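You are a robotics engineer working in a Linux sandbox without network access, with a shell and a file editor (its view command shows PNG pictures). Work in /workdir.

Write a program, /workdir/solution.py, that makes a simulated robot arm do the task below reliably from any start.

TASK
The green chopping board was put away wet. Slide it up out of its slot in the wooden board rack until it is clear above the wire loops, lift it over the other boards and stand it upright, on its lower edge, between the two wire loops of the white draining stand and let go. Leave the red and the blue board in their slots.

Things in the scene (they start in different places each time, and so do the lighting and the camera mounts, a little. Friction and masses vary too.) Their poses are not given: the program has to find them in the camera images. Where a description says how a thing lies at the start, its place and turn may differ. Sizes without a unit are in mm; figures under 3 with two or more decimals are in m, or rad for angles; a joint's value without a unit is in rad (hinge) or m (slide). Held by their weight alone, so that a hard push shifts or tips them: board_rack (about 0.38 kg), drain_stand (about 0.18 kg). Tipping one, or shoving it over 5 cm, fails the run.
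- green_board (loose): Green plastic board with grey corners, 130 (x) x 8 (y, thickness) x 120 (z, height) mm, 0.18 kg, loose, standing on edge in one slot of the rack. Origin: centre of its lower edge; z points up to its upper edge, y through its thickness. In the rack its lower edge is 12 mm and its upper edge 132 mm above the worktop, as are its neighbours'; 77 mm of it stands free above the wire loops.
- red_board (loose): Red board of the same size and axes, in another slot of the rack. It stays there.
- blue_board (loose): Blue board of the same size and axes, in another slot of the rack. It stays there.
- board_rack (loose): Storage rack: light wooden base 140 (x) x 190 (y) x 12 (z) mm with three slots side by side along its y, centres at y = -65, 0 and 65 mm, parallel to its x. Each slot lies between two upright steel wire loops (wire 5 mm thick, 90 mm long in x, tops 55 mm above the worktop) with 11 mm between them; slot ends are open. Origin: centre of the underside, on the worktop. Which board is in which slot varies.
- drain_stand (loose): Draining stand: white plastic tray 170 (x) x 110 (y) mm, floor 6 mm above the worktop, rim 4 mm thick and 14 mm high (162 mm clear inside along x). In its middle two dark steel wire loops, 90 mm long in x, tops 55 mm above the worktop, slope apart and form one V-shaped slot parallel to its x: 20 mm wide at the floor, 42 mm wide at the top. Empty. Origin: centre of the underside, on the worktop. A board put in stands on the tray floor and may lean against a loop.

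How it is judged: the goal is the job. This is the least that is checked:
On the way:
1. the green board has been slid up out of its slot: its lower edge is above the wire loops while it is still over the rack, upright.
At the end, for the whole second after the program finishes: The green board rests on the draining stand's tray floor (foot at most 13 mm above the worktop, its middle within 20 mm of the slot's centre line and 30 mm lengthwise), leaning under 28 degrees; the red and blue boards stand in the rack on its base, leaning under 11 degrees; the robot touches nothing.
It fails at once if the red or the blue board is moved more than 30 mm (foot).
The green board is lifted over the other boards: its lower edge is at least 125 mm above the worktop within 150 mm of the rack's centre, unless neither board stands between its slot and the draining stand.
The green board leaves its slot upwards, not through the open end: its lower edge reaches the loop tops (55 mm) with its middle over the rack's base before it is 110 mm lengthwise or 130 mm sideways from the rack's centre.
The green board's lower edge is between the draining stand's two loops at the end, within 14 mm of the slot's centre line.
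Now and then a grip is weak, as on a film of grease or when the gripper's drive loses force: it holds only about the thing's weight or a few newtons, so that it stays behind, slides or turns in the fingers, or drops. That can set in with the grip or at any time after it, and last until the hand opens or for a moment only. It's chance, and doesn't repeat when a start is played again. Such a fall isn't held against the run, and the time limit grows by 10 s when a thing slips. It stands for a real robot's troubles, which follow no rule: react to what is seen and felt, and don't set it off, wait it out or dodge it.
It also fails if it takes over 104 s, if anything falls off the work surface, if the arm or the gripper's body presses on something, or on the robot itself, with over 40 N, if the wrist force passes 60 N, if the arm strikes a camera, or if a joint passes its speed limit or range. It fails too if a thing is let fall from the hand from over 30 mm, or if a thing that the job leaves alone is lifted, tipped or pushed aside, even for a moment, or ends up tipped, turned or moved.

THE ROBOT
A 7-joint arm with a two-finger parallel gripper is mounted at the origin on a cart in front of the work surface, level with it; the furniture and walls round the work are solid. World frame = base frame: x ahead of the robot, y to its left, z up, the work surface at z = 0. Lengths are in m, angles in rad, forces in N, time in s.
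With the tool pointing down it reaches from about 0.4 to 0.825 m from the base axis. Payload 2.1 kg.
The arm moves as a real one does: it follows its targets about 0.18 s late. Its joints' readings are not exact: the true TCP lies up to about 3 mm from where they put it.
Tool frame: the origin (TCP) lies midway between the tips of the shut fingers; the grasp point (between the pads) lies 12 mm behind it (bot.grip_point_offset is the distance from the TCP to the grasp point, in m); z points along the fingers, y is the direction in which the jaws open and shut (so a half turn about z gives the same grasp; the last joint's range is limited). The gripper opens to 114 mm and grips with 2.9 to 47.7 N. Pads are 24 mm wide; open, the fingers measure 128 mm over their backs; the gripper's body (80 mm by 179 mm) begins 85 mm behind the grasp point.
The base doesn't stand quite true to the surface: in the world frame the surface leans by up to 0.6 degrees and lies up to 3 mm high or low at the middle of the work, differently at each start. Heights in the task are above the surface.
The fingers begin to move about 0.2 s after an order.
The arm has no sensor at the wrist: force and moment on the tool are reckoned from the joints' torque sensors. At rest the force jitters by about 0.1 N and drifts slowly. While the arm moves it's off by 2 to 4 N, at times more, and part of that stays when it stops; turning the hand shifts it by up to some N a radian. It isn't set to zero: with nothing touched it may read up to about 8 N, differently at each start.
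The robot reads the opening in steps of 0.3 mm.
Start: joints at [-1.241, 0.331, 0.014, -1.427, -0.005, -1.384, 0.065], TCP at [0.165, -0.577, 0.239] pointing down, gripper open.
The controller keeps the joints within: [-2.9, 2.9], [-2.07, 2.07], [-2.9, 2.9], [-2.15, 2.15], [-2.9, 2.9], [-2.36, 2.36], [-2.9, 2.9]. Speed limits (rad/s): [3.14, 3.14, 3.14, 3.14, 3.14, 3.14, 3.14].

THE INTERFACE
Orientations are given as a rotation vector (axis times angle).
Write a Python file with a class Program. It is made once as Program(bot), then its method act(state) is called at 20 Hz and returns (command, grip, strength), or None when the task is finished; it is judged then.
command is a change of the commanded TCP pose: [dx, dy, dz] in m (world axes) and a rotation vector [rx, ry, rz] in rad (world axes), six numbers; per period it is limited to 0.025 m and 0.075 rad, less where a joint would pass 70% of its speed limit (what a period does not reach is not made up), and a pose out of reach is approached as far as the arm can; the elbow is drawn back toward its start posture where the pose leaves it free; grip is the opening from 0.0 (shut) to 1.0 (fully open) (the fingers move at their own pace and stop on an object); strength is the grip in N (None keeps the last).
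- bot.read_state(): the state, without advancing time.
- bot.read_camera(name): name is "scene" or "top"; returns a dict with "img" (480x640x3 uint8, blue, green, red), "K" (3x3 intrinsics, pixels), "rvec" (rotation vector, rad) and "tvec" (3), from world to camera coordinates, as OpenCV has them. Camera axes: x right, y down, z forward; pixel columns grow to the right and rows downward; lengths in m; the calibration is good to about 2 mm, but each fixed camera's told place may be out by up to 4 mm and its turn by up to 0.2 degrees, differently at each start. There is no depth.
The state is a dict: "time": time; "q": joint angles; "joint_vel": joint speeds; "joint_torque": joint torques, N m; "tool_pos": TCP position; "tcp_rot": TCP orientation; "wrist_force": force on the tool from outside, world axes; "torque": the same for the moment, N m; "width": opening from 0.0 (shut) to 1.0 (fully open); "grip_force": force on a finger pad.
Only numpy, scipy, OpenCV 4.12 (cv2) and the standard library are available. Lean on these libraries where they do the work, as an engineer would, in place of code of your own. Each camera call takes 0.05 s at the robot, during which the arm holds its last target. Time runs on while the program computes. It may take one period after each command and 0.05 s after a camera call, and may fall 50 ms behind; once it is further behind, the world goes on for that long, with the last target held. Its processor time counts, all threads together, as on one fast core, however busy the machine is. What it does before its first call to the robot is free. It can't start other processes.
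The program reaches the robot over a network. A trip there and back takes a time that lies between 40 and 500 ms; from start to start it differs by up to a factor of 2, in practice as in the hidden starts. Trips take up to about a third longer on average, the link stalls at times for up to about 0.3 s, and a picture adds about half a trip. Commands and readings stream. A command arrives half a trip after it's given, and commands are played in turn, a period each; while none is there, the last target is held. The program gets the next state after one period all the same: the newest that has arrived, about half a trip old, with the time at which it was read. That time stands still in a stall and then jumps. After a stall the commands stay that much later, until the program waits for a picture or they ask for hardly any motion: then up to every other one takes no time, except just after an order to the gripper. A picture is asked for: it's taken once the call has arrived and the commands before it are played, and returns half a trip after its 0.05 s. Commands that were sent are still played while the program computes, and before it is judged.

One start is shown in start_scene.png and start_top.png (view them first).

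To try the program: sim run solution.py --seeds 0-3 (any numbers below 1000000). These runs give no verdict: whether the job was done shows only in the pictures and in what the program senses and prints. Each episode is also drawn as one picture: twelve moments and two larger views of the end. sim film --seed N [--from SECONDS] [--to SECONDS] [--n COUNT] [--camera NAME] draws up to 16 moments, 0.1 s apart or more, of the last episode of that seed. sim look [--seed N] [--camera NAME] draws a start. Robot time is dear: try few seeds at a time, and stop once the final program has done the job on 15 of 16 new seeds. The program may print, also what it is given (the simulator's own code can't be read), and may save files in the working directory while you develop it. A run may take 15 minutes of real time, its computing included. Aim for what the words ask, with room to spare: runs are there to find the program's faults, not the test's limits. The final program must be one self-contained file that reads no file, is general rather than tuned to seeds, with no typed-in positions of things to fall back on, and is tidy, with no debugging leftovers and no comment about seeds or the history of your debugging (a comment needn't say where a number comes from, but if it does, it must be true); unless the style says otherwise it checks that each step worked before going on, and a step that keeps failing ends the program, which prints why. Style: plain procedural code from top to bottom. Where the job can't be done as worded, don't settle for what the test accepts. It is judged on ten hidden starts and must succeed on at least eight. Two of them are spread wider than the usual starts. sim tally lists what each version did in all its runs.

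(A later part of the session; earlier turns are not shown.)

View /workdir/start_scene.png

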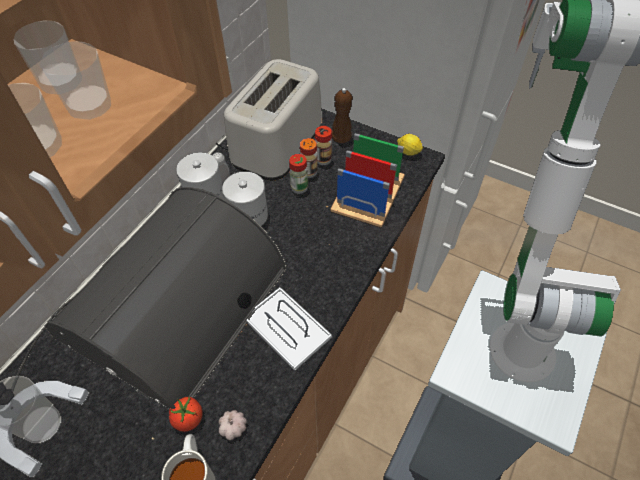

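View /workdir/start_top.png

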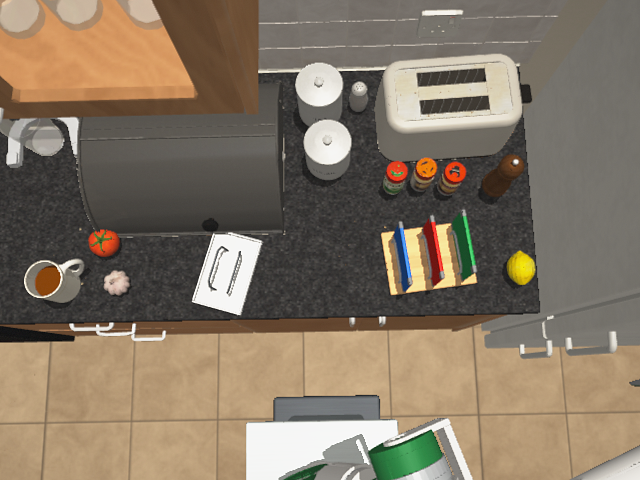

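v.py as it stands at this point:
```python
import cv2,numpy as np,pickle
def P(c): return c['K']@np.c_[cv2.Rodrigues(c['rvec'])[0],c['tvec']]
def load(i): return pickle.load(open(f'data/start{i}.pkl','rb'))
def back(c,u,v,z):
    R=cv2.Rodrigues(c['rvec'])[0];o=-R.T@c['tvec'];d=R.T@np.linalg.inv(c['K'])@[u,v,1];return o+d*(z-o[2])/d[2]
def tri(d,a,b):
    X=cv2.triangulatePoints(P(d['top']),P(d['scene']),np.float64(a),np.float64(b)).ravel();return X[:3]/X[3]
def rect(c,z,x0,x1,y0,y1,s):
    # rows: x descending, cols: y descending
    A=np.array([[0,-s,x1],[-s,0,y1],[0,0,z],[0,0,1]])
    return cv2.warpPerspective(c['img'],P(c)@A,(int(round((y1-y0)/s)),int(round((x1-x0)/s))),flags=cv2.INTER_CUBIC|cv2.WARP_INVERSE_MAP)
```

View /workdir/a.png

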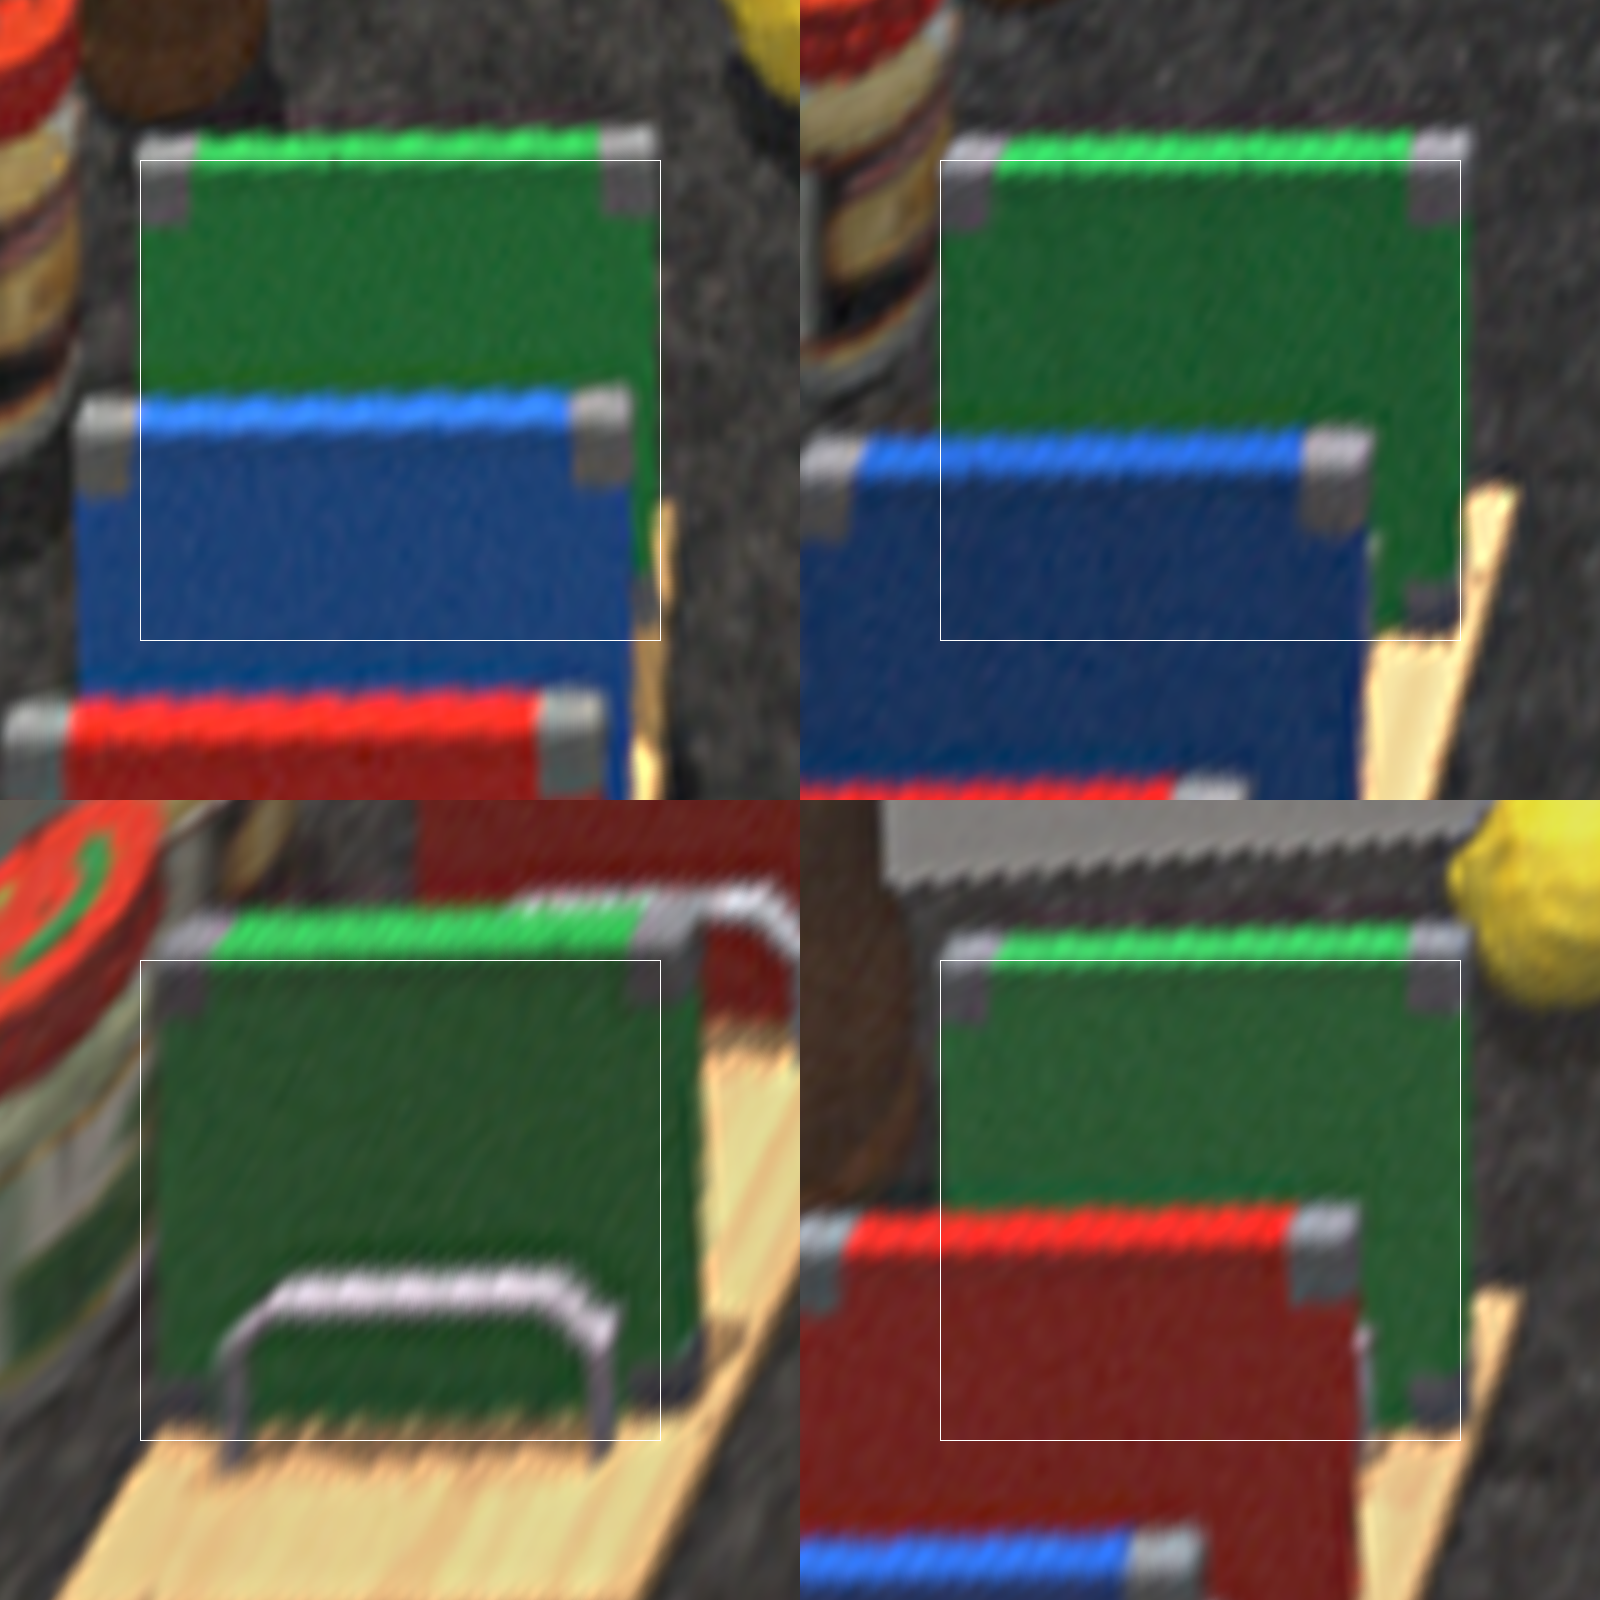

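```bash
cd /workdir; cat > solution.py <<'E'
"""Move the green chopping board from the board rack into the draining stand.

The board and the stand are found by fitting their known shapes to colour outlines in
the camera pictures. The job itself is the generator `job` at the end of the file: each
`yield` hands one command to the robot and receives the next state.
Lengths are in m, angles in rad, forces in N.
"""
import itertools
from collections import namedtuple
from types import SimpleNamespace

import cv2
import numpy as np
from scipy.optimize import least_squares
from scipy.spatial.transform import Rotation

# The things
BOARD_LENGTH, BOARD_THICKNESS, BOARD_HEIGHT = 0.130, 0.008, 0.120
GREY_CORNER = 0.014
RACK_FLOOR = 0.012
TRAY_LENGTH, TRAY_WIDTH, TRAY_RIM, TRAY_FLOOR = 0.170, 0.110, 0.014, 0.006
LOOP_TOP = 0.055
GREEN = ((50, 95, 35), (85, 255, 255))  # HSV ranges
WHITE = ((0, 0, 135), (180, 60, 255))

# The robot
PERIOD = 0.05
FULL_OPENING = 0.114
TOOL_DOWN = Rotation.from_euler("x", np.pi)
UP = np.array([0.0, 0.0, 1.0])

# The way the job is done
OPENING = 0.044        # passes round a board and stays clear of its neighbours
GRIP_FORCE = 30.0
GRIP_DEPTH = 0.048     # fingertips below the board's upper edge
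HOVER_HEIGHT = 0.175   # empty fingertips above the boards
CARRY_HEIGHT = 0.265   # even a board held by its very edge passes over the others
SWING_RADIUS = 0.43    # the hand swings close to the base, clear of the furniture
SET_BACK = 0.005       # board set towards the tray's near end, away from what stands behind
CONTACT_FORCE = 4.0
ATTEMPTS = 4

Pose = namedtuple("Pose", "pos rot")


class Failure(Exception):
    """The job cannot go on."""


# ---------------------------------------------------------------- geometry

def compose(a, b):
    return Pose(a.pos + a.rot.apply(b.pos), a.rot * b.rot)


def inverse(pose):
    return Pose(-pose.rot.inv().apply(pose.pos), pose.rot.inv())


def relative(frame, pose):
    return compose(inverse(frame), pose)


def shifted(pose, shift):
    return Pose(pose.pos + shift, pose.rot)


def at_height(pose, height):
    return Pose(np.append(pose.pos[:2], height), pose.rot)


def level(rot):
    """The turn about the vertical that gives the same heading as rot."""
    x_axis = rot.apply([1, 0, 0])
    return Rotation.from_euler("z", np.arctan2(x_axis[1], x_axis[0]))


def lean(pose):
    return np.arccos(np.clip(pose.rot.apply(UP)[2], -1, 1))


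def box(length, width, bottom, top):
    return np.array(list(itertools.product(
        (-length / 2, length / 2), (-width / 2, width / 2), (bottom, top))))


# A shape is a list of coloured boxes and a list of boxes that hide parts of them.
TRAY_SHAPE = ([box(TRAY_LENGTH, TRAY_WIDTH, 0, TRAY_RIM)], [])
BOARD_SHAPE = (
    [box(BOARD_LENGTH - 2 * GREY_CORNER, BOARD_THICKNESS, 0, BOARD_HEIGHT),
     box(BOARD_LENGTH, BOARD_THICKNESS, GREY_CORNER, BOARD_HEIGHT - GREY_CORNER)],
    [box(GREY_CORNER, BOARD_THICKNESS, BOARD_HEIGHT, BOARD_HEIGHT)
     + [side * (BOARD_LENGTH - GREY_CORNER) / 2, 0, 0] for side in (-1, 1)])


# ---------------------------------------------------------------- seeing

def camera_matrix(view):
    return view["K"] @ np.column_stack([cv2.Rodrigues(view["rvec"])[0], view["tvec"]])


def project(view, points):
    return cv2.perspectiveTransform(np.reshape(points, (-1, 1, 3)), camera_matrix(view))[:, 0]


def outlines(view, colour, bridge=5, min_area=60):
    """Outlines of the patches of one colour, with gaps under `bridge` pixels closed."""
    mask = cv2.inRange(cv2.cvtColor(view["img"], cv2.COLOR_BGR2HSV), *colour)
    mask = cv2.morphologyEx(mask, cv2.MORPH_CLOSE, np.ones((bridge, bridge), np.uint8))
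    contours, _ = cv2.findContours(mask, cv2.RETR_EXTERNAL, cv2.CHAIN_APPROX_NONE)
    return [np.float32(c[:, 0]) for c in contours if cv2.contourArea(c) >= min_area]


def outside_box(view, corners, pixels):
    """How many pixels outside the picture of a box each pixel lies; negative inside."""
    points = project(view, corners)
    hull = points[cv2.convexHull(np.float32(points), returnPoints=False)[:, 0]]
    edges = np.roll(hull, -1, axis=0) - hull
    normals = edges[:, ::-1] * [1, -1] / np.linalg.norm(edges, axis=1, keepdims=True)
    return np.max(pixels @ normals.T - np.sum(hull * normals, axis=1), axis=1)


def outside_shape(view, shape, pose, pixels):
    """The same for a shape and outline pixels, which lie half a pixel inside their edge."""
    coloured, hiding = ([outside_box(view, pose.pos + pose.rot.apply(corners), pixels)
                         for corners in boxes] for boxes in shape)
    return np.max([np.min(coloured, axis=0), *np.negative(hiding)], axis=0) + 0.5


def fit_shape(views, edges, shape, guess, freedom):
    """Fit a shape to one set of outline pixels for each view.

    `freedom` is the expected error of the guess along and about its own axes. Each picture
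    may shift a little, for its camera's calibration error.
    Returns the pose and the share of the outline pixels that it explains.
    """
    def pose_of(x):
        change = x[:6] * freedom
        return compose(guess, Pose(change[:3], Rotation.from_rotvec(change[3:])))

    def misses(x):
        pose = pose_of(x)
        return np.concatenate([outside_shape(view, shape, pose, pixels + 1.3 * shift)
                               for view, pixels, shift in zip(views, edges, x[6:].reshape(-1, 2))])

    def residuals(x):
        # An outline well inside the shape is the edge of something in front, and counts little.
        miss = misses(x)
        damping = np.where(miss > 0, (1 + (miss / 2) ** 2) ** 0.25, np.hypot(1, miss / 1.5))
        return np.concatenate([0.5 * miss / damping, x])

    x = least_squares(residuals, np.zeros(6 + 2 * len(views)), max_nfev=40, ftol=1e-4).x
    return pose_of(x), np.mean(np.abs(misses(x)) < 1.5)


def edges_near(view, colour, shape, pose, margin):
    """All outline pixels of a colour that lie within `margin` pixels of a shape."""
    pixels = np.vstack([np.empty((0, 2)), *outlines(view, colour, bridge=3, min_area=3)])
    return pixels[outside_shape(view, shape, pose, pixels) < margin]


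def largest_patch(views, colour, max_height):
    """Centre and outlines of the largest patch that both views see low down and within reach."""
    patches = []
    for pair in itertools.product(*(outlines(view, colour) for view in views)):
        middles = [np.float64(outline.mean(axis=0)) for outline in pair]
        point = cv2.triangulatePoints(*map(camera_matrix, views), *middles)[:, 0]
        centre = point[:3] / point[3]
        miss = max(np.linalg.norm(project(v, centre) - m) for v, m in zip(views, middles))
        if miss < 12 and -0.03 < centre[2] < max_height and 0.33 < np.hypot(*centre[:2]) < 0.85:
            patches.append((np.prod([cv2.contourArea(o) for o in pair]), centre, pair))
    return max(patches, key=lambda patch: patch[0])[1:] if patches else (None, None)


def long_axis(view, outline, height):
    """Heading, away from the robot, of the long side of an outline lying at a height."""
    plane = camera_matrix(view) @ np.array([[1, 0, 0], [0, 1, 0], [0, 0, height], [0, 0, 1]])
    points = cv2.perspectiveTransform(outline[:, None], np.linalg.inv(plane))
    a, b, c, _ = cv2.boxPoints(cv2.minAreaRect(1000 * points))
    side = max(b - a, c - b, key=np.linalg.norm)
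    return Rotation.from_euler("z", (np.arctan2(side[1], side[0]) + np.pi / 2) % np.pi - np.pi / 2)


def find_stand(views):
    centre, edges = largest_patch(views, WHITE, max_height=0.04)
    if centre is None:
        raise Failure("the draining stand is not to be seen")
    guess = at_height(Pose(centre, long_axis(views[0], edges[0], TRAY_RIM)), 0.0)
    stand, share = fit_shape(views, edges, TRAY_SHAPE, guess, [0.02, 0.02, 0.002, 0.005, 0.005, 0.2])
    if share < 0.5:
        raise Failure("the white patch on the worktop is not shaped like the draining stand")
    return stand


def find_board(views, undisturbed):
    """Pose of the green board. An undisturbed board is known to stand upright on the rack."""
    centre, edges = largest_patch(views, GREEN, max_height=0.2)
    if centre is None:
        raise Failure("the green board is not to be seen")
    board = at_height(Pose(centre, long_axis(views[0], edges[0], centre[2])), RACK_FLOOR)
    freedom = ([0.02, 0.02, 0.002, 0.005, 0.005, 0.2] if undisturbed
               else [0.02, 0.02, 0.006, 0.2, 0.1, 0.2])
    board, _ = fit_shape(views, edges, BOARD_SHAPE, board, freedom)
    edges = [edges_near(view, GREEN, BOARD_SHAPE, board, margin=6) for view in views]
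    board, share = fit_shape(views, edges, BOARD_SHAPE, board, freedom)
    if share < 0.5:
        raise Failure("the green board is not standing on its edge where the hand can take it")
    return board


def find_held_board(view, expected):
    """Pose of the board between the jaws, where it can only slide and turn in its plane."""
    board = expected
    for margin in (20, 5):
        edges = edges_near(view, GREEN, BOARD_SHAPE, board, margin)
        if len(edges) < 40:
            return None
        board, share = fit_shape([view], [edges], BOARD_SHAPE, board,
                                 [0.02, 0.001, 0.02, 0.005, 0.3, 0.005])
    return board if share > 0.4 else None


# ---------------------------------------------------------------- moving

def tool_pose(arm):
    return Pose(np.array(arm.state["tool_pos"]), Rotation.from_rotvec(arm.state["tcp_rot"]))


def gap(arm):
    return arm.state["width"] * FULL_OPENING


def holding(arm):
    return 0.5 * BOARD_THICKNESS < gap(arm) < 1.6 * BOARD_THICKNESS


def step(arm, target):
    """Command one period."""
    turn = (target.rot * arm.target.rot.inv()).as_rotvec()
    command = np.concatenate([target.pos - arm.target.pos, turn])
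    arm.target = target
    arm.state = yield command, arm.opening / FULL_OPENING, GRIP_FORCE


def wait(arm, seconds):
    for _ in range(round(seconds / PERIOD)):
        yield from step(arm, arm.target)


def settle(arm):
    """Wait until fresh readings show the arm and the fingers at rest."""
    yield from wait(arm, 0.7)
    for _ in range(12):
        before = arm.state
        yield from wait(arm, 0.2)
        if (arm.state["time"] - before["time"] > 0.1
                and np.linalg.norm(arm.state["tool_pos"] - before["tool_pos"]) < 0.0004
                and abs(arm.state["width"] - before["width"]) < 0.004):
            return


def move(arm, goal, speed, stop=lambda: False):
    """Move in a straight line, starting and ending gently. Returns whether `stop` ended it."""
    start = arm.target
    shift, turn = goal.pos - start.pos, (goal.rot * start.rot.inv()).as_rotvec()
    distance = np.linalg.norm(shift)
    duration = max(distance / speed, np.linalg.norm(turn) / 0.6, 3 * np.sqrt(distance), 0.2)
    for phase in np.linspace(0, np.pi, int(duration / PERIOD) + 2)[1:]:
        share = (1 - np.cos(phase)) / 2
        yield from step(arm, Pose(start.pos + share * shift,
                                  Rotation.from_rotvec(share * turn) * start.rot))
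        if stop():
            return True
    return False


def aim(arm, goal):
    """The target that brings the tool, now at rest, to the goal in spite of the arm's sag."""
    tool = tool_pose(arm)
    return Pose(arm.target.pos + goal.pos - tool.pos, goal.rot * tool.rot.inv() * arm.target.rot)


def move_exactly(arm, goal, speed):
    yield from move(arm, goal, speed)
    yield from settle(arm)
    yield from move(arm, aim(arm, goal), speed)
    yield from settle(arm)


def set_jaws(arm, opening, seconds):
    for arm.opening in np.linspace(gap(arm), opening, round(seconds / PERIOD)):
        yield from step(arm, arm.target)
    yield from wait(arm, 0.2)
    yield from settle(arm)


#JOB
E
cp solution.py base.py
cat > job1.py <<'E'
def job(bot, state):
    arm = SimpleNamespace(state=state, opening=OPENING)
    arm.target = tool_pose(arm)
    look=lambda:[bot.read_camera("top"),bot.read_camera("scene")]
    views=look()
    stand=find_stand(views); board=find_board(views,True)
    start=arm.target
    a0=np.arctan2(start.pos[1],start.pos[0]);a1=np.arctan2(board.pos[1],board.pos[0])
    grasp=Pose(board.pos+UP*(BOARD_HEIGHT-GRIP_DEPTH),level(board.rot)*TOOL_DOWN)
    for a in (a0*.8+a1*.2,a1*.8+a0*.2):
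        yield from move(arm,Pose(np.array([SWING_RADIUS*np.cos(a),SWING_RADIUS*np.sin(a),.24]),Rotation.from_euler('z',a)*TOOL_DOWN),.15)
    mark('hover');yield from move_exactly(arm,at_height(grasp,HOVER_HEIGHT),.12)
    look()
    mark('down');yield from move(arm,aim(arm,grasp),.06); yield from settle(arm)
    mark('corr');yield from move(arm,aim(arm,grasp),.06); yield from settle(arm)
    look()
    mark('close');yield from set_jaws(arm,0,2)
    look()
    mark('lift');yield from move(arm,shifted(arm.target,.025*UP),.04); yield from settle(arm)
    look()
    mark('lift2');yield from move(arm,at_height(arm.target,CARRY_HEIGHT),.08); yield from settle(arm)
    look()
    place=Pose(stand.pos+stand.rot.apply([-SET_BACK,0,TRAY_FLOOR+BOARD_HEIGHT-GRIP_DEPTH]),level(stand.rot)*TOOL_DOWN)
    print(place.pos)
    mark('carry');yield from move(arm,at_height(place,CARRY_HEIGHT),.15); yield from settle(arm)
    look()
    mark('lower');yield from move_exactly(arm,shifted(place,.075*UP),.08)
    look()
    mark('lower2');yield from move(arm,aim(arm,shifted(place,.02*UP)),.04)
    mark('creep');F=[]
    for i in range(100):
        yield from step(arm,shifted(arm.target,-.0003*UP)); F.append(arm.state['wrist_force'][2])
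        if i>20 and F[-1]-np.median(F)>4:break
    mark('touch');yield from settle(arm)
    look()
    mark('open');yield from set_jaws(arm,OPENING,2)
    mark('up');yield from move(arm,at_height(arm.target,.22),.08); yield from settle(arm)
    look()
    yield from move(arm,Pose(np.array([.43,-.05,.24]),TOOL_DOWN),.15); yield from settle(arm)
    look()

class Program:
    def __init__(self, bot):
        self.bot = bot
        self.job = None

    def act(self, state):
        try:
            if self.job is None:
                self.job = job(self.bot, state)
                return next(self.job)
            return self.job.send(state)
        except StopIteration:
            return None
E
cat > logger.py <<'E'

import pickle as _pk
_L=dict(steps=[],views=[],marks=[])
def mark(s): _L['marks'].append((len(_L['steps']),s))
_P=Program
class _Bot:
    def __init__(s,b): s.b=b; s.grip_point_offset=b.grip_point_offset
    def read_state(s): return s.b.read_state()
    def read_camera(s,n):
        v=s.b.read_camera(n); _L['views'].append((len(_L['steps']),n,dict(v))); return v
class Program:
    def __init__(s,bot): s.p=_P(_Bot(bot))
    def act(s,st):
        r=None
        try: r=s.p.act(st)
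        finally:
            _L['steps'].append((st,r))
            if r is None:
                h='%08d'%(abs(_L['views'][0][2]['tvec'].ravel()[0])*1e8%1e8)
                _pk.dump(_L,open(f'/workdir/data/run_{h}.pkl','wb')); print('log',h)
        return r
E
cat base.py job1.py logger.py > probe.py; sim run probe.py --seeds 0
```

```text
seed 0: ran (60.41 s, 0.15 s of it while the program computed)
  peaks (forces smoothed over 0.04 s; joint_speed as a share of its limit): {'wrist_N': 18.31, 'joint_speed': 0.15}
  printed:
    [0.48102178 0.28586469 0.07775983]
    log 00127464
seed 0 drawn, picture: /workdir/pics/film_9_0.png
1 run
```

View /workdir/pics/film_9_0.png

```bash
cd /workdir; cat > show.py <<'E'
import sys,pickle,numpy as np,cv2
from scipy.spatial.transform import Rotation as R
from v import P
np.set_printoptions(precision=1,suppress=True,linewidth=200)
L=pickle.load(open(f'data/run_{sys.argv[1]}.pkl','rb'));ev=int(sys.argv[2]);t0,t1=map(float,sys.argv[3:5])
M=dict(L['marks']);c=L['steps'][0][0]['tool_pos'].copy();VI={v[0] for v in L['views']}
for i,(s,r) in enumerate(L['steps'][:-1]):
    c+=r[0][:3]
    if t0<=s['time']<=t1 and(i%ev==0 or i in M or i in VI): print('%.2f'%s['time'],c*1e3,s['tool_pos']*1e3,(R.from_rotvec(s['tcp_rot'])*R.from_euler('x',np.pi)).as_euler('xyz',degrees=True),s['wrist_force'],'w%.1f g%.1f'%(s['width']*114,s['grip_force']),M.get(i,''),'cam'*(i in VI))
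T=[]
for i,n,v in L['views']:
    if n=='scene' and i>0:
        u=P(v)@np.r_[L['steps'][i][0]['tool_pos'],1];u=u[:2]/u[2]
        T.append(cv2.resize(cv2.getRectSubPix(v['img'],(160,160),tuple(u.round()+.5)),None,fx=3,fy=3,interpolation=cv2.INTER_CUBIC))
while len(T)%4:T.append(T[0]*0)
cv2.imwrite('a.png',np.vstack([np.hstack(T[i:i+4]) for i in range(0,len(T),4)]))
E
python3 show.py 00127464 6 8 56
```

View /workdir/a.png

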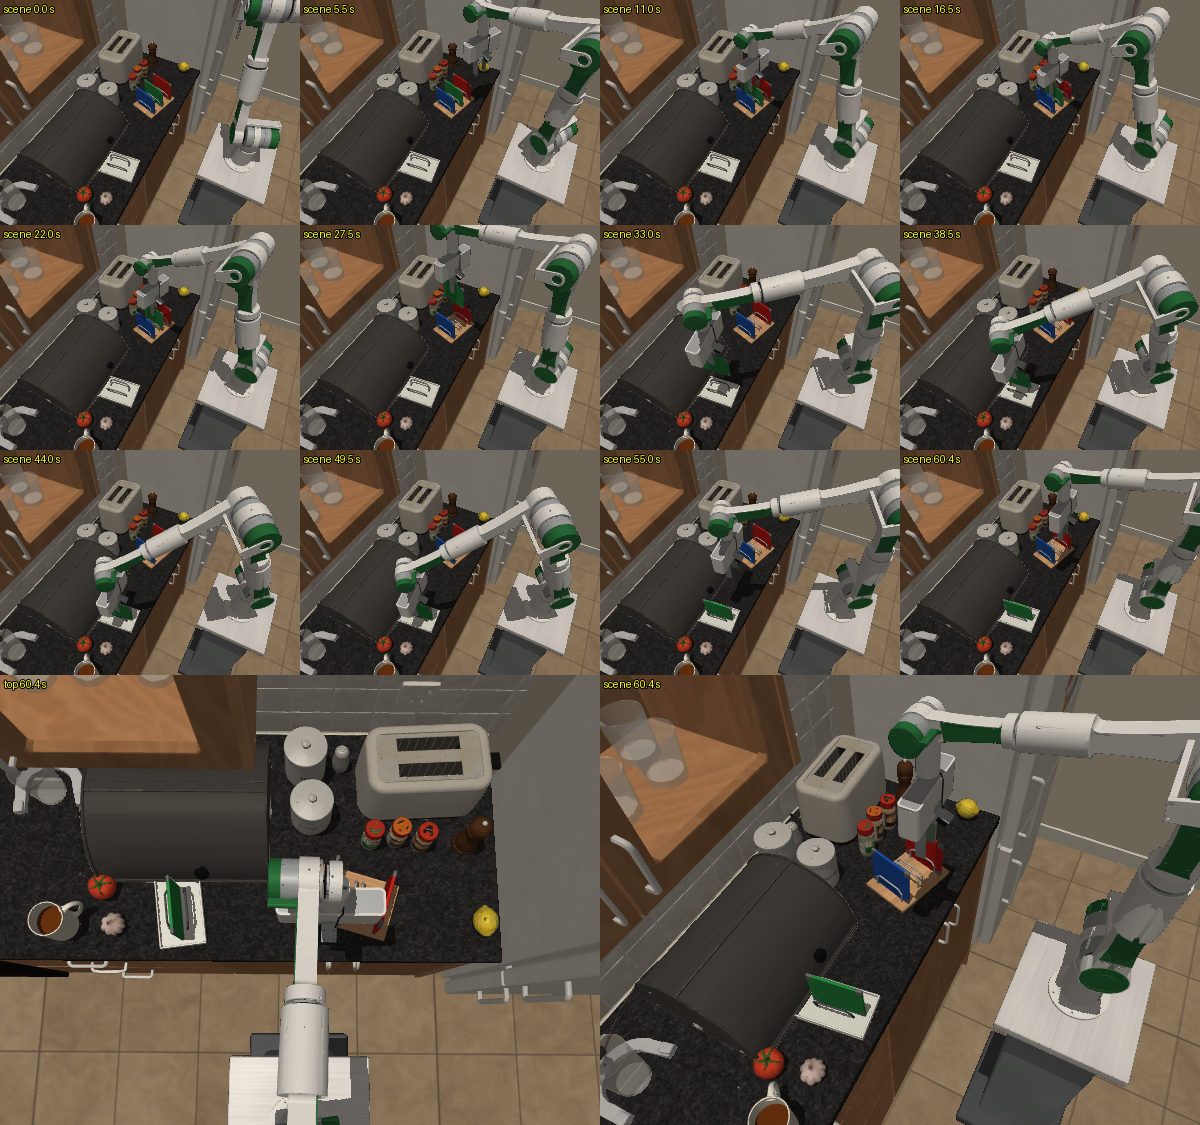

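```text
8.07 [ 515.  -127.8  172.5] [ 512.5 -130.4  174.9] [  0.    0.  -17.4] [-3.5  2.3 -6. ] w44.1 g0.0 down cam
9.66 [ 515.  -127.9  167. ] [ 512.5 -130.4  174.9] [  0.    0.  -17.4] [-3.9  1.8 -5.7] w44.1 g0.0  
9.95 [ 515.  -127.9  147.1] [ 512.5 -130.4  174.9] [  0.    0.  -17.4] [-3.9  1.5 -5.5] w44.1 g0.0  
10.19 [ 514.9 -127.9  119.9] [ 512.7 -130.4  174.2] [  0.   -0.  -17.4] [-4.2  1.5 -5.6] w44.1 g0.0  
10.56 [ 514.9 -128.    95.3] [ 513.4 -130.5  158.1] [  0.   -0.1 -17.4] [-4.2  2.  -5.2] w44.1 g0.0  
10.86 [ 514.9 -128.    82. ] [ 512.7 -130.4  132.5] [  0.    0.  -17.5] [-4.9  2.8 -5.4] w44.1 g0.0  
11.16 [ 514.9 -128.    81. ] [ 512.5 -130.5  106.1] [  0.    0.  -17.5] [-4.9  2.4 -7.8] w44.1 g0.0  
11.38 [ 514.9 -128.    81. ] [ 512.4 -130.5   91.9] [  0.    0.  -17.5] [-4.8  1.8 -5.2] w44.1 g0.0  
11.76 [ 514.9 -128.    81. ] [ 512.5 -130.5   83.5] [  0.    0.  -17.5] [-4.   1.7 -5.2] w44.1 g0.0  
12.04 [ 514.9 -128.    81. ] [ 512.  -130.4   83. ] [ -0.    0.  -17.5] [-3.1  1.5 -6.4] w44.1 g0.0  
12.32 [ 514.9 -128.    81. ] [ 511.5 -130.3   82.6] [ -0.    0.1 -17.5] [-4.1  2.8 -6.1] w44.1 g0.0  
12.43 [ 515.  -128.    81.1] [ 511.4 -130.3   82.5] [ -0.    0.1 -17.5] [-4.2  2.3 -6.2] w44.1 g0.0 corr 
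12.63 [ 515.9 -128.2   81.7] [ 511.4 -130.3   82.5] [ -0.    0.1 -17.5] [-4.   2.5 -6. ] w44.1 g0.0  
12.94 [ 516.  -128.2   81.8] [ 512.3 -130.5   83. ] [ -0.    0.  -17.5] [-3.3  2.1 -5.9] w44.1 g0.0  
13.26 [ 516.  -128.2   81.8] [ 512.9 -130.6   83.5] [  0.   -0.  -17.5] [-4.1  1.2 -6.6] w44.1 g0.0  
13.56 [ 516.  -128.2   81.8] [ 513.5 -130.7   83.9] [  0.   -0.1 -17.5] [-6.2  1.8 -6. ] w44.1 g0.0  
13.66 [ 516.  -128.2   81.8] [ 513.5 -130.7   83.9] [  0.   -0.1 -17.5] [-6.   1.5 -6.1] w44.1 g0.0 close cam
15.29 [ 516.  -128.2   81.8] [ 513.6 -130.7   83.9] [  0.   -0.1 -17.5] [-6.1  1.6 -5.8] w44.1 g0.0  
15.61 [ 516.  -128.2   81.8] [ 513.6 -130.7   83.9] [  0.   -0.1 -17.5] [-6.2  1.4 -6. ] w44.1 g0.0  
15.93 [ 516.  -128.2   81.8] [ 513.6 -130.7   83.9] [  0.   -0.1 -17.5] [-5.9  2.1 -6.3] w40.8 g0.0  
16.20 [ 516.  -128.2   81.8] [ 513.6 -130.7   83.9] [  0.   -0.1 -17.5] [-5.8  2.1 -6.3] w35.9 g0.0  
16.52 [ 516.  -128.2   81.8] [ 513.5 -130.7   83.9] [  0.   -0.1 -17.5] [-5.8  2.2 -6.4] w28.8 g0.0  
16.82 [ 516.  -128.2   81.8] [ 513.5 -130.7   83.9] [  0.   -0.1 -17.5] [-5.8  2.3 -6.6] w22.0 g0.0  
17.11 [ 516.  -128.2   81.8] [ 513.6 -130.7   83.9] [  0.   -0.1 -17.5] [-5.7  2.3 -6.4] w15.5 g0.0  
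17.42 [ 516.  -128.2   81.8] [ 513.6 -130.7   83.9] [  0.   -0.1 -17.4] [-5.6  1.3 -6.7] w8.7 g0.5  
17.70 [ 516.  -128.2   81.8] [ 513.6 -130.6   83.9] [  0.   -0.1 -17.3] [-6.5  0.2 -8.3] w7.9 g30.0  
17.90 [ 516.  -128.2   81.8] [ 513.6 -130.5   83.9] [  0.   -0.1 -17.4] [-6.4  1.3 -8.3] w7.9 g30.0  
18.22 [ 516.  -128.2   82.1] [ 513.6 -130.5   83.9] [  0.   -0.1 -17.4] [-5.8  1.4 -7.8] w7.9 g30.0 lift cam
19.70 [ 516.  -128.2   84.9] [ 513.6 -130.6   83.9] [  0.   -0.1 -17.5] [-4.9  1.8 -7.8] w7.9 g30.0  
19.98 [ 516.  -128.2  101.4] [ 513.6 -130.6   83.9] [  0.   -0.1 -17.5] [-4.9  1.8 -7.6] w7.9 g30.0  
20.30 [ 516.  -128.2  106.8] [ 512.7 -130.3   84.6] [  0.    0.1 -17.5] [-4.3  2.3 -8.5] w7.9 g30.0  
20.52 [ 516.  -128.2  106.8] [ 512.9 -130.5   94.8] [  0.    0.1 -17.4] [-2.8  1.9 -8.5] w7.9 g30.0  
20.89 [ 516.  -128.2  106.8] [ 513.6 -130.7  108.3] [  0.   -0.1 -17.5] [-4.9  2.7 -8.1] w7.9 g30.0  
21.08 [ 516.  -128.2  107. ] [ 513.5 -130.7  108.8] [  0.   -0.1 -17.5] [-4.8  2.9 -8.4] w7.9 g30.0 lift2 cam
22.52 [ 516.  -128.2  107.7] [ 513.5 -130.8  108.9] [  0.   -0.1 -17.5] [-4.7  4.1 -8.2] w7.9 g30.0  
22.88 [ 516.  -128.2  121.9] [ 513.5 -130.7  108.9] [  0.   -0.1 -17.5] [-4.7  4.  -8.4] w7.9 g30.0  
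23.15 [ 516.  -128.2  150. ] [ 513.6 -130.8  109.1] [  0.   -0.1 -17.5] [-4.4  4.  -9.2] w7.9 g30.0  
23.47 [ 516.  -128.2  185.9] [ 513.5 -130.9  119. ] [  0.   -0.1 -17.5] [-4.4  3.3 -8. ] w7.9 g30.0  
23.77 [ 516.  -128.2  221.8] [ 513.2 -132.3  144.3] [ -0.   -0.1 -17.6] [-4.9  1.4 -8.3] w7.9 g30.0  
24.02 [ 516.  -128.2  249.9] [ 513.2 -131.9  171.4] [ -0.   -0.1 -17.6] [-3.2  1.5 -9. ] w7.9 g30.0  
24.39 [ 516.  -128.2  264. ] [ 513.9 -129.9  216.6] [  0.   -0.1 -17.4] [-5.8  1.9 -7.8] w7.9 g30.0  
24.69 [ 516.  -128.2  265. ] [ 513.3 -130.5  234.5] [  0.   -0.  -17.4] [-5.8  2.8 -8.1] w7.9 g30.0  
24.90 [ 516.  -128.2  265. ] [ 513.7 -130.8  251.2] [  0.   -0.1 -17.5] [-5.1  1.4 -7.6] w7.9 g30.0  
25.25 [ 516.  -128.2  265. ] [ 513.6 -130.8  266. ] [  0.   -0.1 -17.5] [-4.9  1.1 -8.4] w7.9 g30.0  
25.58 [ 516.  -128.2  265. ] [ 513.5 -130.7  267. ] [  0.   -0.1 -17.5] [-4.2  1.8 -8. ] w7.9 g30.0  
25.63 [ 516.  -127.9  265. ] [ 513.5 -130.7  267.1] [  0.   -0.1 -17.5] [-4.3  1.7 -7.8] w7.9 g30.0 carry cam
27.48 [ 515.1 -116.6  265. ] [ 513.6 -130.7  267.2] [  0.   -0.1 -17.5] [-4.4  1.5 -7.3] w7.9 g30.0  
27.88 [512.2 -83.1 265. ] [ 513.6 -130.7  267.3] [  0.   -0.1 -17.5] [-4.6  1.8 -7.3] w7.9 g30.0  
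28.16 [507.8 -31.3 265. ] [ 512.9 -122.1  268.7] [ -0.   -0.3 -17.1] [-3.9  0.8 -8.5] w7.9 g30.0  
28.42 [502.4  32.7 265. ] [ 511.4 -103.1  267.5] [  0.   -0.2 -15.8] [-4.3  1.3 -7.7] w7.9 g30.0  
28.77 [496.6 102.  265. ] [507.9 -51.  267.2] [  0.   -0.1 -12.5] [-5.4  1.8 -8.7] w7.9 g30.0  
29.07 [490.9 168.6 265. ] [503.2 -16.6 267.2] [ -0.1  -0.2 -10.7] [-3.8  0.2 -7.1] w7.9 g30.0  
29.36 [486.1 225.2 265. ] [500.   53.  267.1] [ 0.1 -0.4 -6.3] [-3.8  1.3 -8.7] w7.9 g30.0  
29.61 [482.8 265.4 265. ] [493.1 109.6 267.1] [-0.  -0.4 -3. ] [-4.   0.7 -8.7] w7.9 g30.0  
29.95 [481.1 284.6 265. ] [485.9 182.2 267.1] [-0.2 -0.3  1.6] [-5.4  0.5 -6.8] w7.9 g30.0  
30.15 [481.  285.9 265. ] [483.9 217.7 267.1] [-0.2 -0.3  3.7] [-5.7 -0.4 -8.1] w7.9 g30.0  
30.49 [481.  285.9 265. ] [480.4 263.  267. ] [-0.3 -0.3  6.5] [-5.4  0.3 -7.1] w7.9 g30.0  
30.86 [481.  285.9 265. ] [478.5 282.7 267.1] [-0.3 -0.3  7.7] [-5.4 -1.3 -6.3] w7.9 g30.0  
31.17 [481.  285.9 265. ] [478.7 283.1 267.2] [-0.3 -0.3  7.7] [-5.7 -1.9 -6.4] w7.9 g30.0  
31.22 [481.  285.9 264.7] [478.6 283.1 267.2] [-0.3 -0.3  7.7] [-5.6 -2.  -6.7] w7.9 g30.0 lower cam
33.13 [481.  285.9 253.6] [478.5 283.3 267.1] [-0.3 -0.3  7.7] [-5.6 -1.8 -6.5] w7.9 g30.0  
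33.44 [481.  285.9 223.9] [478.5 283.3 267. ] [-0.3 -0.3  7.7] [-5.6 -2.  -6.4] w7.9 g30.0  
33.73 [481.  285.9 188.1] [479.7 284.2 259. ] [-0.2 -0.4  7.7] [-6.7  0.4 -6.3] w7.9 g30.0  
34.04 [481.  285.9 160.8] [478.8 283.6 229.1] [-0.3 -0.3  7.7] [-4.9 -0.8 -7.2] w7.9 g30.0  
34.28 [481.  285.9 152.8] [478.6 283.5 200.6] [-0.3 -0.3  7.7] [-5.9 -1.1 -7.5] w7.9 g30.0  
34.62 [481.  285.9 152.8] [478.7 283.5 170.6] [-0.3 -0.3  7.7] [-5.9 -0.2 -7. ] w7.9 g30.0  
34.92 [481.  285.9 152.8] [478.5 283.4 156.7] [-0.3 -0.3  7.7] [-5.1 -1.3 -7.7] w7.9 g30.0  
35.24 [481.  285.9 152.8] [478.4 283.3 154.9] [-0.3 -0.3  7.7] [-5.6 -0.5 -8. ] w7.9 g30.0  
35.52 [481.  285.9 152.8] [477.9 282.9 154.3] [-0.3 -0.2  7.7] [-5.8 -1.8 -7.8] w7.9 g30.0  
35.84 [481.4 286.2 152.7] [477.5 282.7 153.9] [-0.4 -0.1  7.7] [-7.4 -1.8 -7.3] w7.9 g30.0  
36.08 [484.5 289.  151.6] [478.3 283.2 154.6] [-0.3 -0.2  7.7] [-6.1 -1.3 -5.6] w7.9 g30.0  
36.37 [484.5 289.  151.6] [478.5 283.3 154.9] [-0.3 -0.3  7.7] [-5.6 -1.  -6.4] w7.9 g30.0  
36.73 [484.5 289.  151.6] [481.3 286.4 153.9] [ 0.  -0.2  7.8] [-7.5 -0.8 -8.2] w7.9 g30.0  
37.03 [484.5 289.  151.6] [482.2 286.4 153.8] [ 0.1 -0.1  7.8] [-5.6 -0.8 -7.4] w7.9 g30.0  
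37.16 [484.5 289.  151.5] [482.1 286.5 153.8] [ 0.1 -0.1  7.8] [-5.6 -0.8 -6.8] w7.9 g30.0 lower2 cam
38.81 [484.5 289.  149. ] [482.  286.6 153.8] [ 0.1 -0.1  7.8] [-5.2 -1.9 -6.8] w7.9 g30.0  
39.02 [484.2 288.9 136.7] [482.  286.5 153.8] [ 0.1 -0.1  7.8] [-5.1 -1.8 -6.7] w7.9 g30.0  
39.36 [483.9 288.7 119.1] [482.  286.5 153.4] [ 0.1 -0.1  7.8] [-5.5 -0.4 -6.9] w7.9 g30.0  
39.68 [483.6 288.5 103.3] [482.8 287.2 144.7] [ 0.1 -0.2  7.8] [-6.8  0.  -6.3] w7.9 g30.0  
39.98 [483.4 288.4  95.8] [481.7 286.4 128.1] [ 0.  -0.1  7.8] [-5.3 -1.5 -8.5] w7.9 g30.0  
40.07 [483.4 288.4  95.3] [481.5 286.3 122.6] [ 0.  -0.1  7.8] [-7.  -0.6 -8.9] w7.9 g30.0 creep 
40.29 [483.4 288.4  94.1] [481.2 286.1 110.2] [ 0.  -0.   7.8] [-6.6 -0.2 -6.1] w7.9 g30.0  
40.61 [483.4 288.4  92.3] [480.9 285.9  99.4] [-0.   0.   7.8] [-4.8  1.2 -7.5] w7.9 g30.0  
40.88 [483.4 288.4  90.5] [481. 286.  97.] [-0.   0.   7.8] [-7.5  1.  -6. ] w7.9 g30.0  
41.22 [483.4 288.4  88.7] [480.9 286.   94.9] [-0.   0.   7.8] [-5.3 -0.4 -7.7] w7.9 g30.0  
41.51 [483.4 288.4  86.9] [480.9 285.9  93.1] [-0.   0.   7.8] [-6.2  0.4 -7.8] w7.9 g30.0  
41.76 [483.4 288.4  85.1] [480.9 285.9  91.7] [-0.   0.   7.8] [-6.1  0.5 -7.4] w7.9 g30.0  
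41.99 [483.4 288.4  83.3] [480.9 285.9  90.3] [-0.   0.   7.8] [-5.5 -0.9 -7.2] w7.9 g30.0  
42.39 [483.4 288.4  81.5] [480.9 285.9  87.9] [-0.   0.   7.8] [-5.9 -1.3 -7.3] w7.9 g30.0  
42.70 [483.4 288.4  79.7] [480.9 285.9  86. ] [-0.   0.   7.8] [-4.7 -1.3 -7.5] w7.9 g30.0  
42.99 [483.4 288.4  77.9] [480.9 285.9  84.3] [-0.   0.   7.8] [-5.6 -0.4 -6.8] w7.9 g30.0  
43.31 [483.4 288.4  76.1] [480.9 285.9  82.4] [-0.   0.   7.8] [-5.3 -0.2 -6.5] w7.9 g30.0  
43.58 [483.4 288.4  74.3] [480.9 285.9  80.7] [-0.   0.   7.8] [-6.6 -0.  -7.3] w7.9 g30.0  
43.83 [483.4 288.4  73.1] [480.8 285.9  80.4] [-0.   0.   7.8] [-7.6 -0.1 -2. ] w7.9 g30.0 touch 
43.88 [483.4 288.4  73.1] [480.8 285.9  80.4] [-0.   0.1  7.8] [-7.7 -0.2 -1.2] w7.9 g30.0  
44.18 [483.4 288.4  73.1] [480.7 285.9  80.3] [-0.   0.1  7.8] [-9.7 -1.6  6.2] w7.9 g30.0  
44.52 [483.4 288.4  73.1] [480.7 286.   80.2] [-0.   0.1  7.8] [-11.5  -2.1  11.1] w7.9 g30.0  
44.77 [483.4 288.4  73.1] [480.7 285.9  80.2] [-0.   0.   7.8] [-11.8  -2.1  11.4] w7.9 g30.0 open cam
46.10 [483.4 288.4  73.1] [480.7 285.9  80.2] [-0.   0.   7.8] [-11.9  -2.3  11.6] w7.9 g30.0  
46.44 [483.4 288.4  73.1] [480.7 285.9  80.2] [-0.   0.   7.8] [-11.9  -2.4  11.5] w7.9 g30.0  
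46.76 [483.4 288.4  73.1] [480.7 286.   80.2] [-0.   0.   7.8] [-11.5  -2.1  11.5] w7.9 g13.7  
46.99 [483.4 288.4  73.1] [480.3 285.2  74.6] [-0.1  0.1  7.8] [-6.1 -0.6 -6.3] w11.7 g0.0  
47.34 [483.4 288.4  73.1] [480.9 286.1  74.5] [ 0.  -0.   7.8] [-7.1  0.3 -4.7] w18.2 g0.0  
47.62 [483.4 288.4  73.1] [480.5 285.6  74.5] [-0.   0.1  7.8] [-6.3 -0.5 -6.2] w23.4 g0.0  
47.93 [483.4 288.4  73.1] [480.5 285.4  74.5] [-0.   0.1  7.8] [-6.  -0.6 -5.8] w28.3 g0.0  
48.23 [483.4 288.4  73.1] [480.3 285.6  74.5] [-0.   0.1  7.8] [-6.4 -1.3 -5.9] w33.2 g0.0  
48.48 [483.4 288.4  73.1] [480.6 285.8  74.8] [-0.   0.1  7.8] [-5.2 -1.5 -5.7] w38.1 g0.0  
48.83 [483.4 288.4  73.1] [480.8 285.9  75. ] [-0.   0.   7.8] [-5.5 -0.7 -5.7] w43.8 g0.0  
49.13 [483.4 288.4  73.1] [480.9 285.9  75. ] [-0.   0.   7.8] [-5.7 -0.6 -5.3] w44.1 g0.0  
49.20 [483.4 288.4  73.4] [480.9 285.9  75. ] [-0.   0.   7.8] [-5.8 -0.5 -5.3] w44.1 g0.0 up 
49.39 [483.4 288.4  82.4] [480.9 285.9  75. ] [-0.   0.   7.8] [-5.6 -0.5 -5.4] w44.1 g0.0  
49.66 [483.4 288.4 108. ] [480.8 285.9  75. ] [-0.   0.   7.8] [-5.4 -0.3 -6. ] w44.1 g0.0  
50.03 [483.4 288.4 143.4] [480.8 286.   82.4] [0.  0.  7.8] [-5.   0.4 -7. ] w44.1 g0.0  
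50.34 [483.4 288.4 179.6] [480.9 286.1 106.1] [0.  0.  7.8] [-4.7 -0.6 -5.6] w44.1 g0.0  
50.60 [483.4 288.4 207.4] [481.  285.9 135. ] [-0.  -0.   7.8] [-5.8 -1.6 -5.2] w44.1 g0.0  
50.94 [483.4 288.4 219.7] [480.9 286.1 176.3] [-0.  -0.   7.8] [-5.8 -1.2 -6.9] w44.1 g0.0  
51.24 [483.4 288.4 220. ] [480.6 286.  200. ] [-0.   0.   7.8] [-5.7  0.4 -6.4] w44.1 g0.0  
51.48 [483.4 288.4 220. ] [481.  285.9 215.1] [-0.   0.   7.8] [-5.7  0.6 -5.9] w44.1 g0.0  
51.82 [483.4 288.4 220. ] [480.9 285.9 221.8] [-0.   0.   7.8] [-5.  -2.1 -7.1] w44.1 g0.0  
52.16 [483.3 288.  220. ] [480.9 285.9 222.1] [-0.   0.   7.8] [-5.9 -2.6 -8.2] w44.1 g0.0  cam
53.75 [480.4 269.5 221.1] [481.  285.9 222.2] [-0.   0.   7.8] [-5.8 -2.7 -8.7] w44.1 g0.0  
54.06 [473.6 226.  223.7] [481.  285.8 222.6] [ 0.  -0.   7.8] [-5.8 -2.2 -7.1] w44.1 g0.0  
54.35 [463.9 164.9 227.3] [479.5 275.8 223.8] [ 0.  -0.1  7.7] [-7.7  0.7 -6.7] w44.1 g0.0  
54.66 [453.1  96.2 231.4] [473.6 237.3 225.4] [-0.1 -0.1  6.7] [-5.8 -0.4 -8.1] w44.1 g0.0  
54.97 [442.8  31.3 235.2] [464.5 178.8 228.8] [-0.1 -0.1  5.3] [-6.3 -0.5 -5.9] w44.1 g0.0  
55.21 [434.9 -19.  238.2] [456.2 125.3 232. ] [-0.1 -0.2  4.1] [-5.4  0.7 -6.8] w44.1 g0.0  
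55.55 [430.6 -46.5 239.8] [444.3  48.9 236.5] [-0.1 -0.3  2.5] [-5.3  1.9 -7.1] w44.1 g0.0  
55.80 [430. -50. 240.] [436.5   0.7 239.3] [-0.2 -0.3  1.4] [-6.3 -0.1 -7.5] w44.1 g0.0
```

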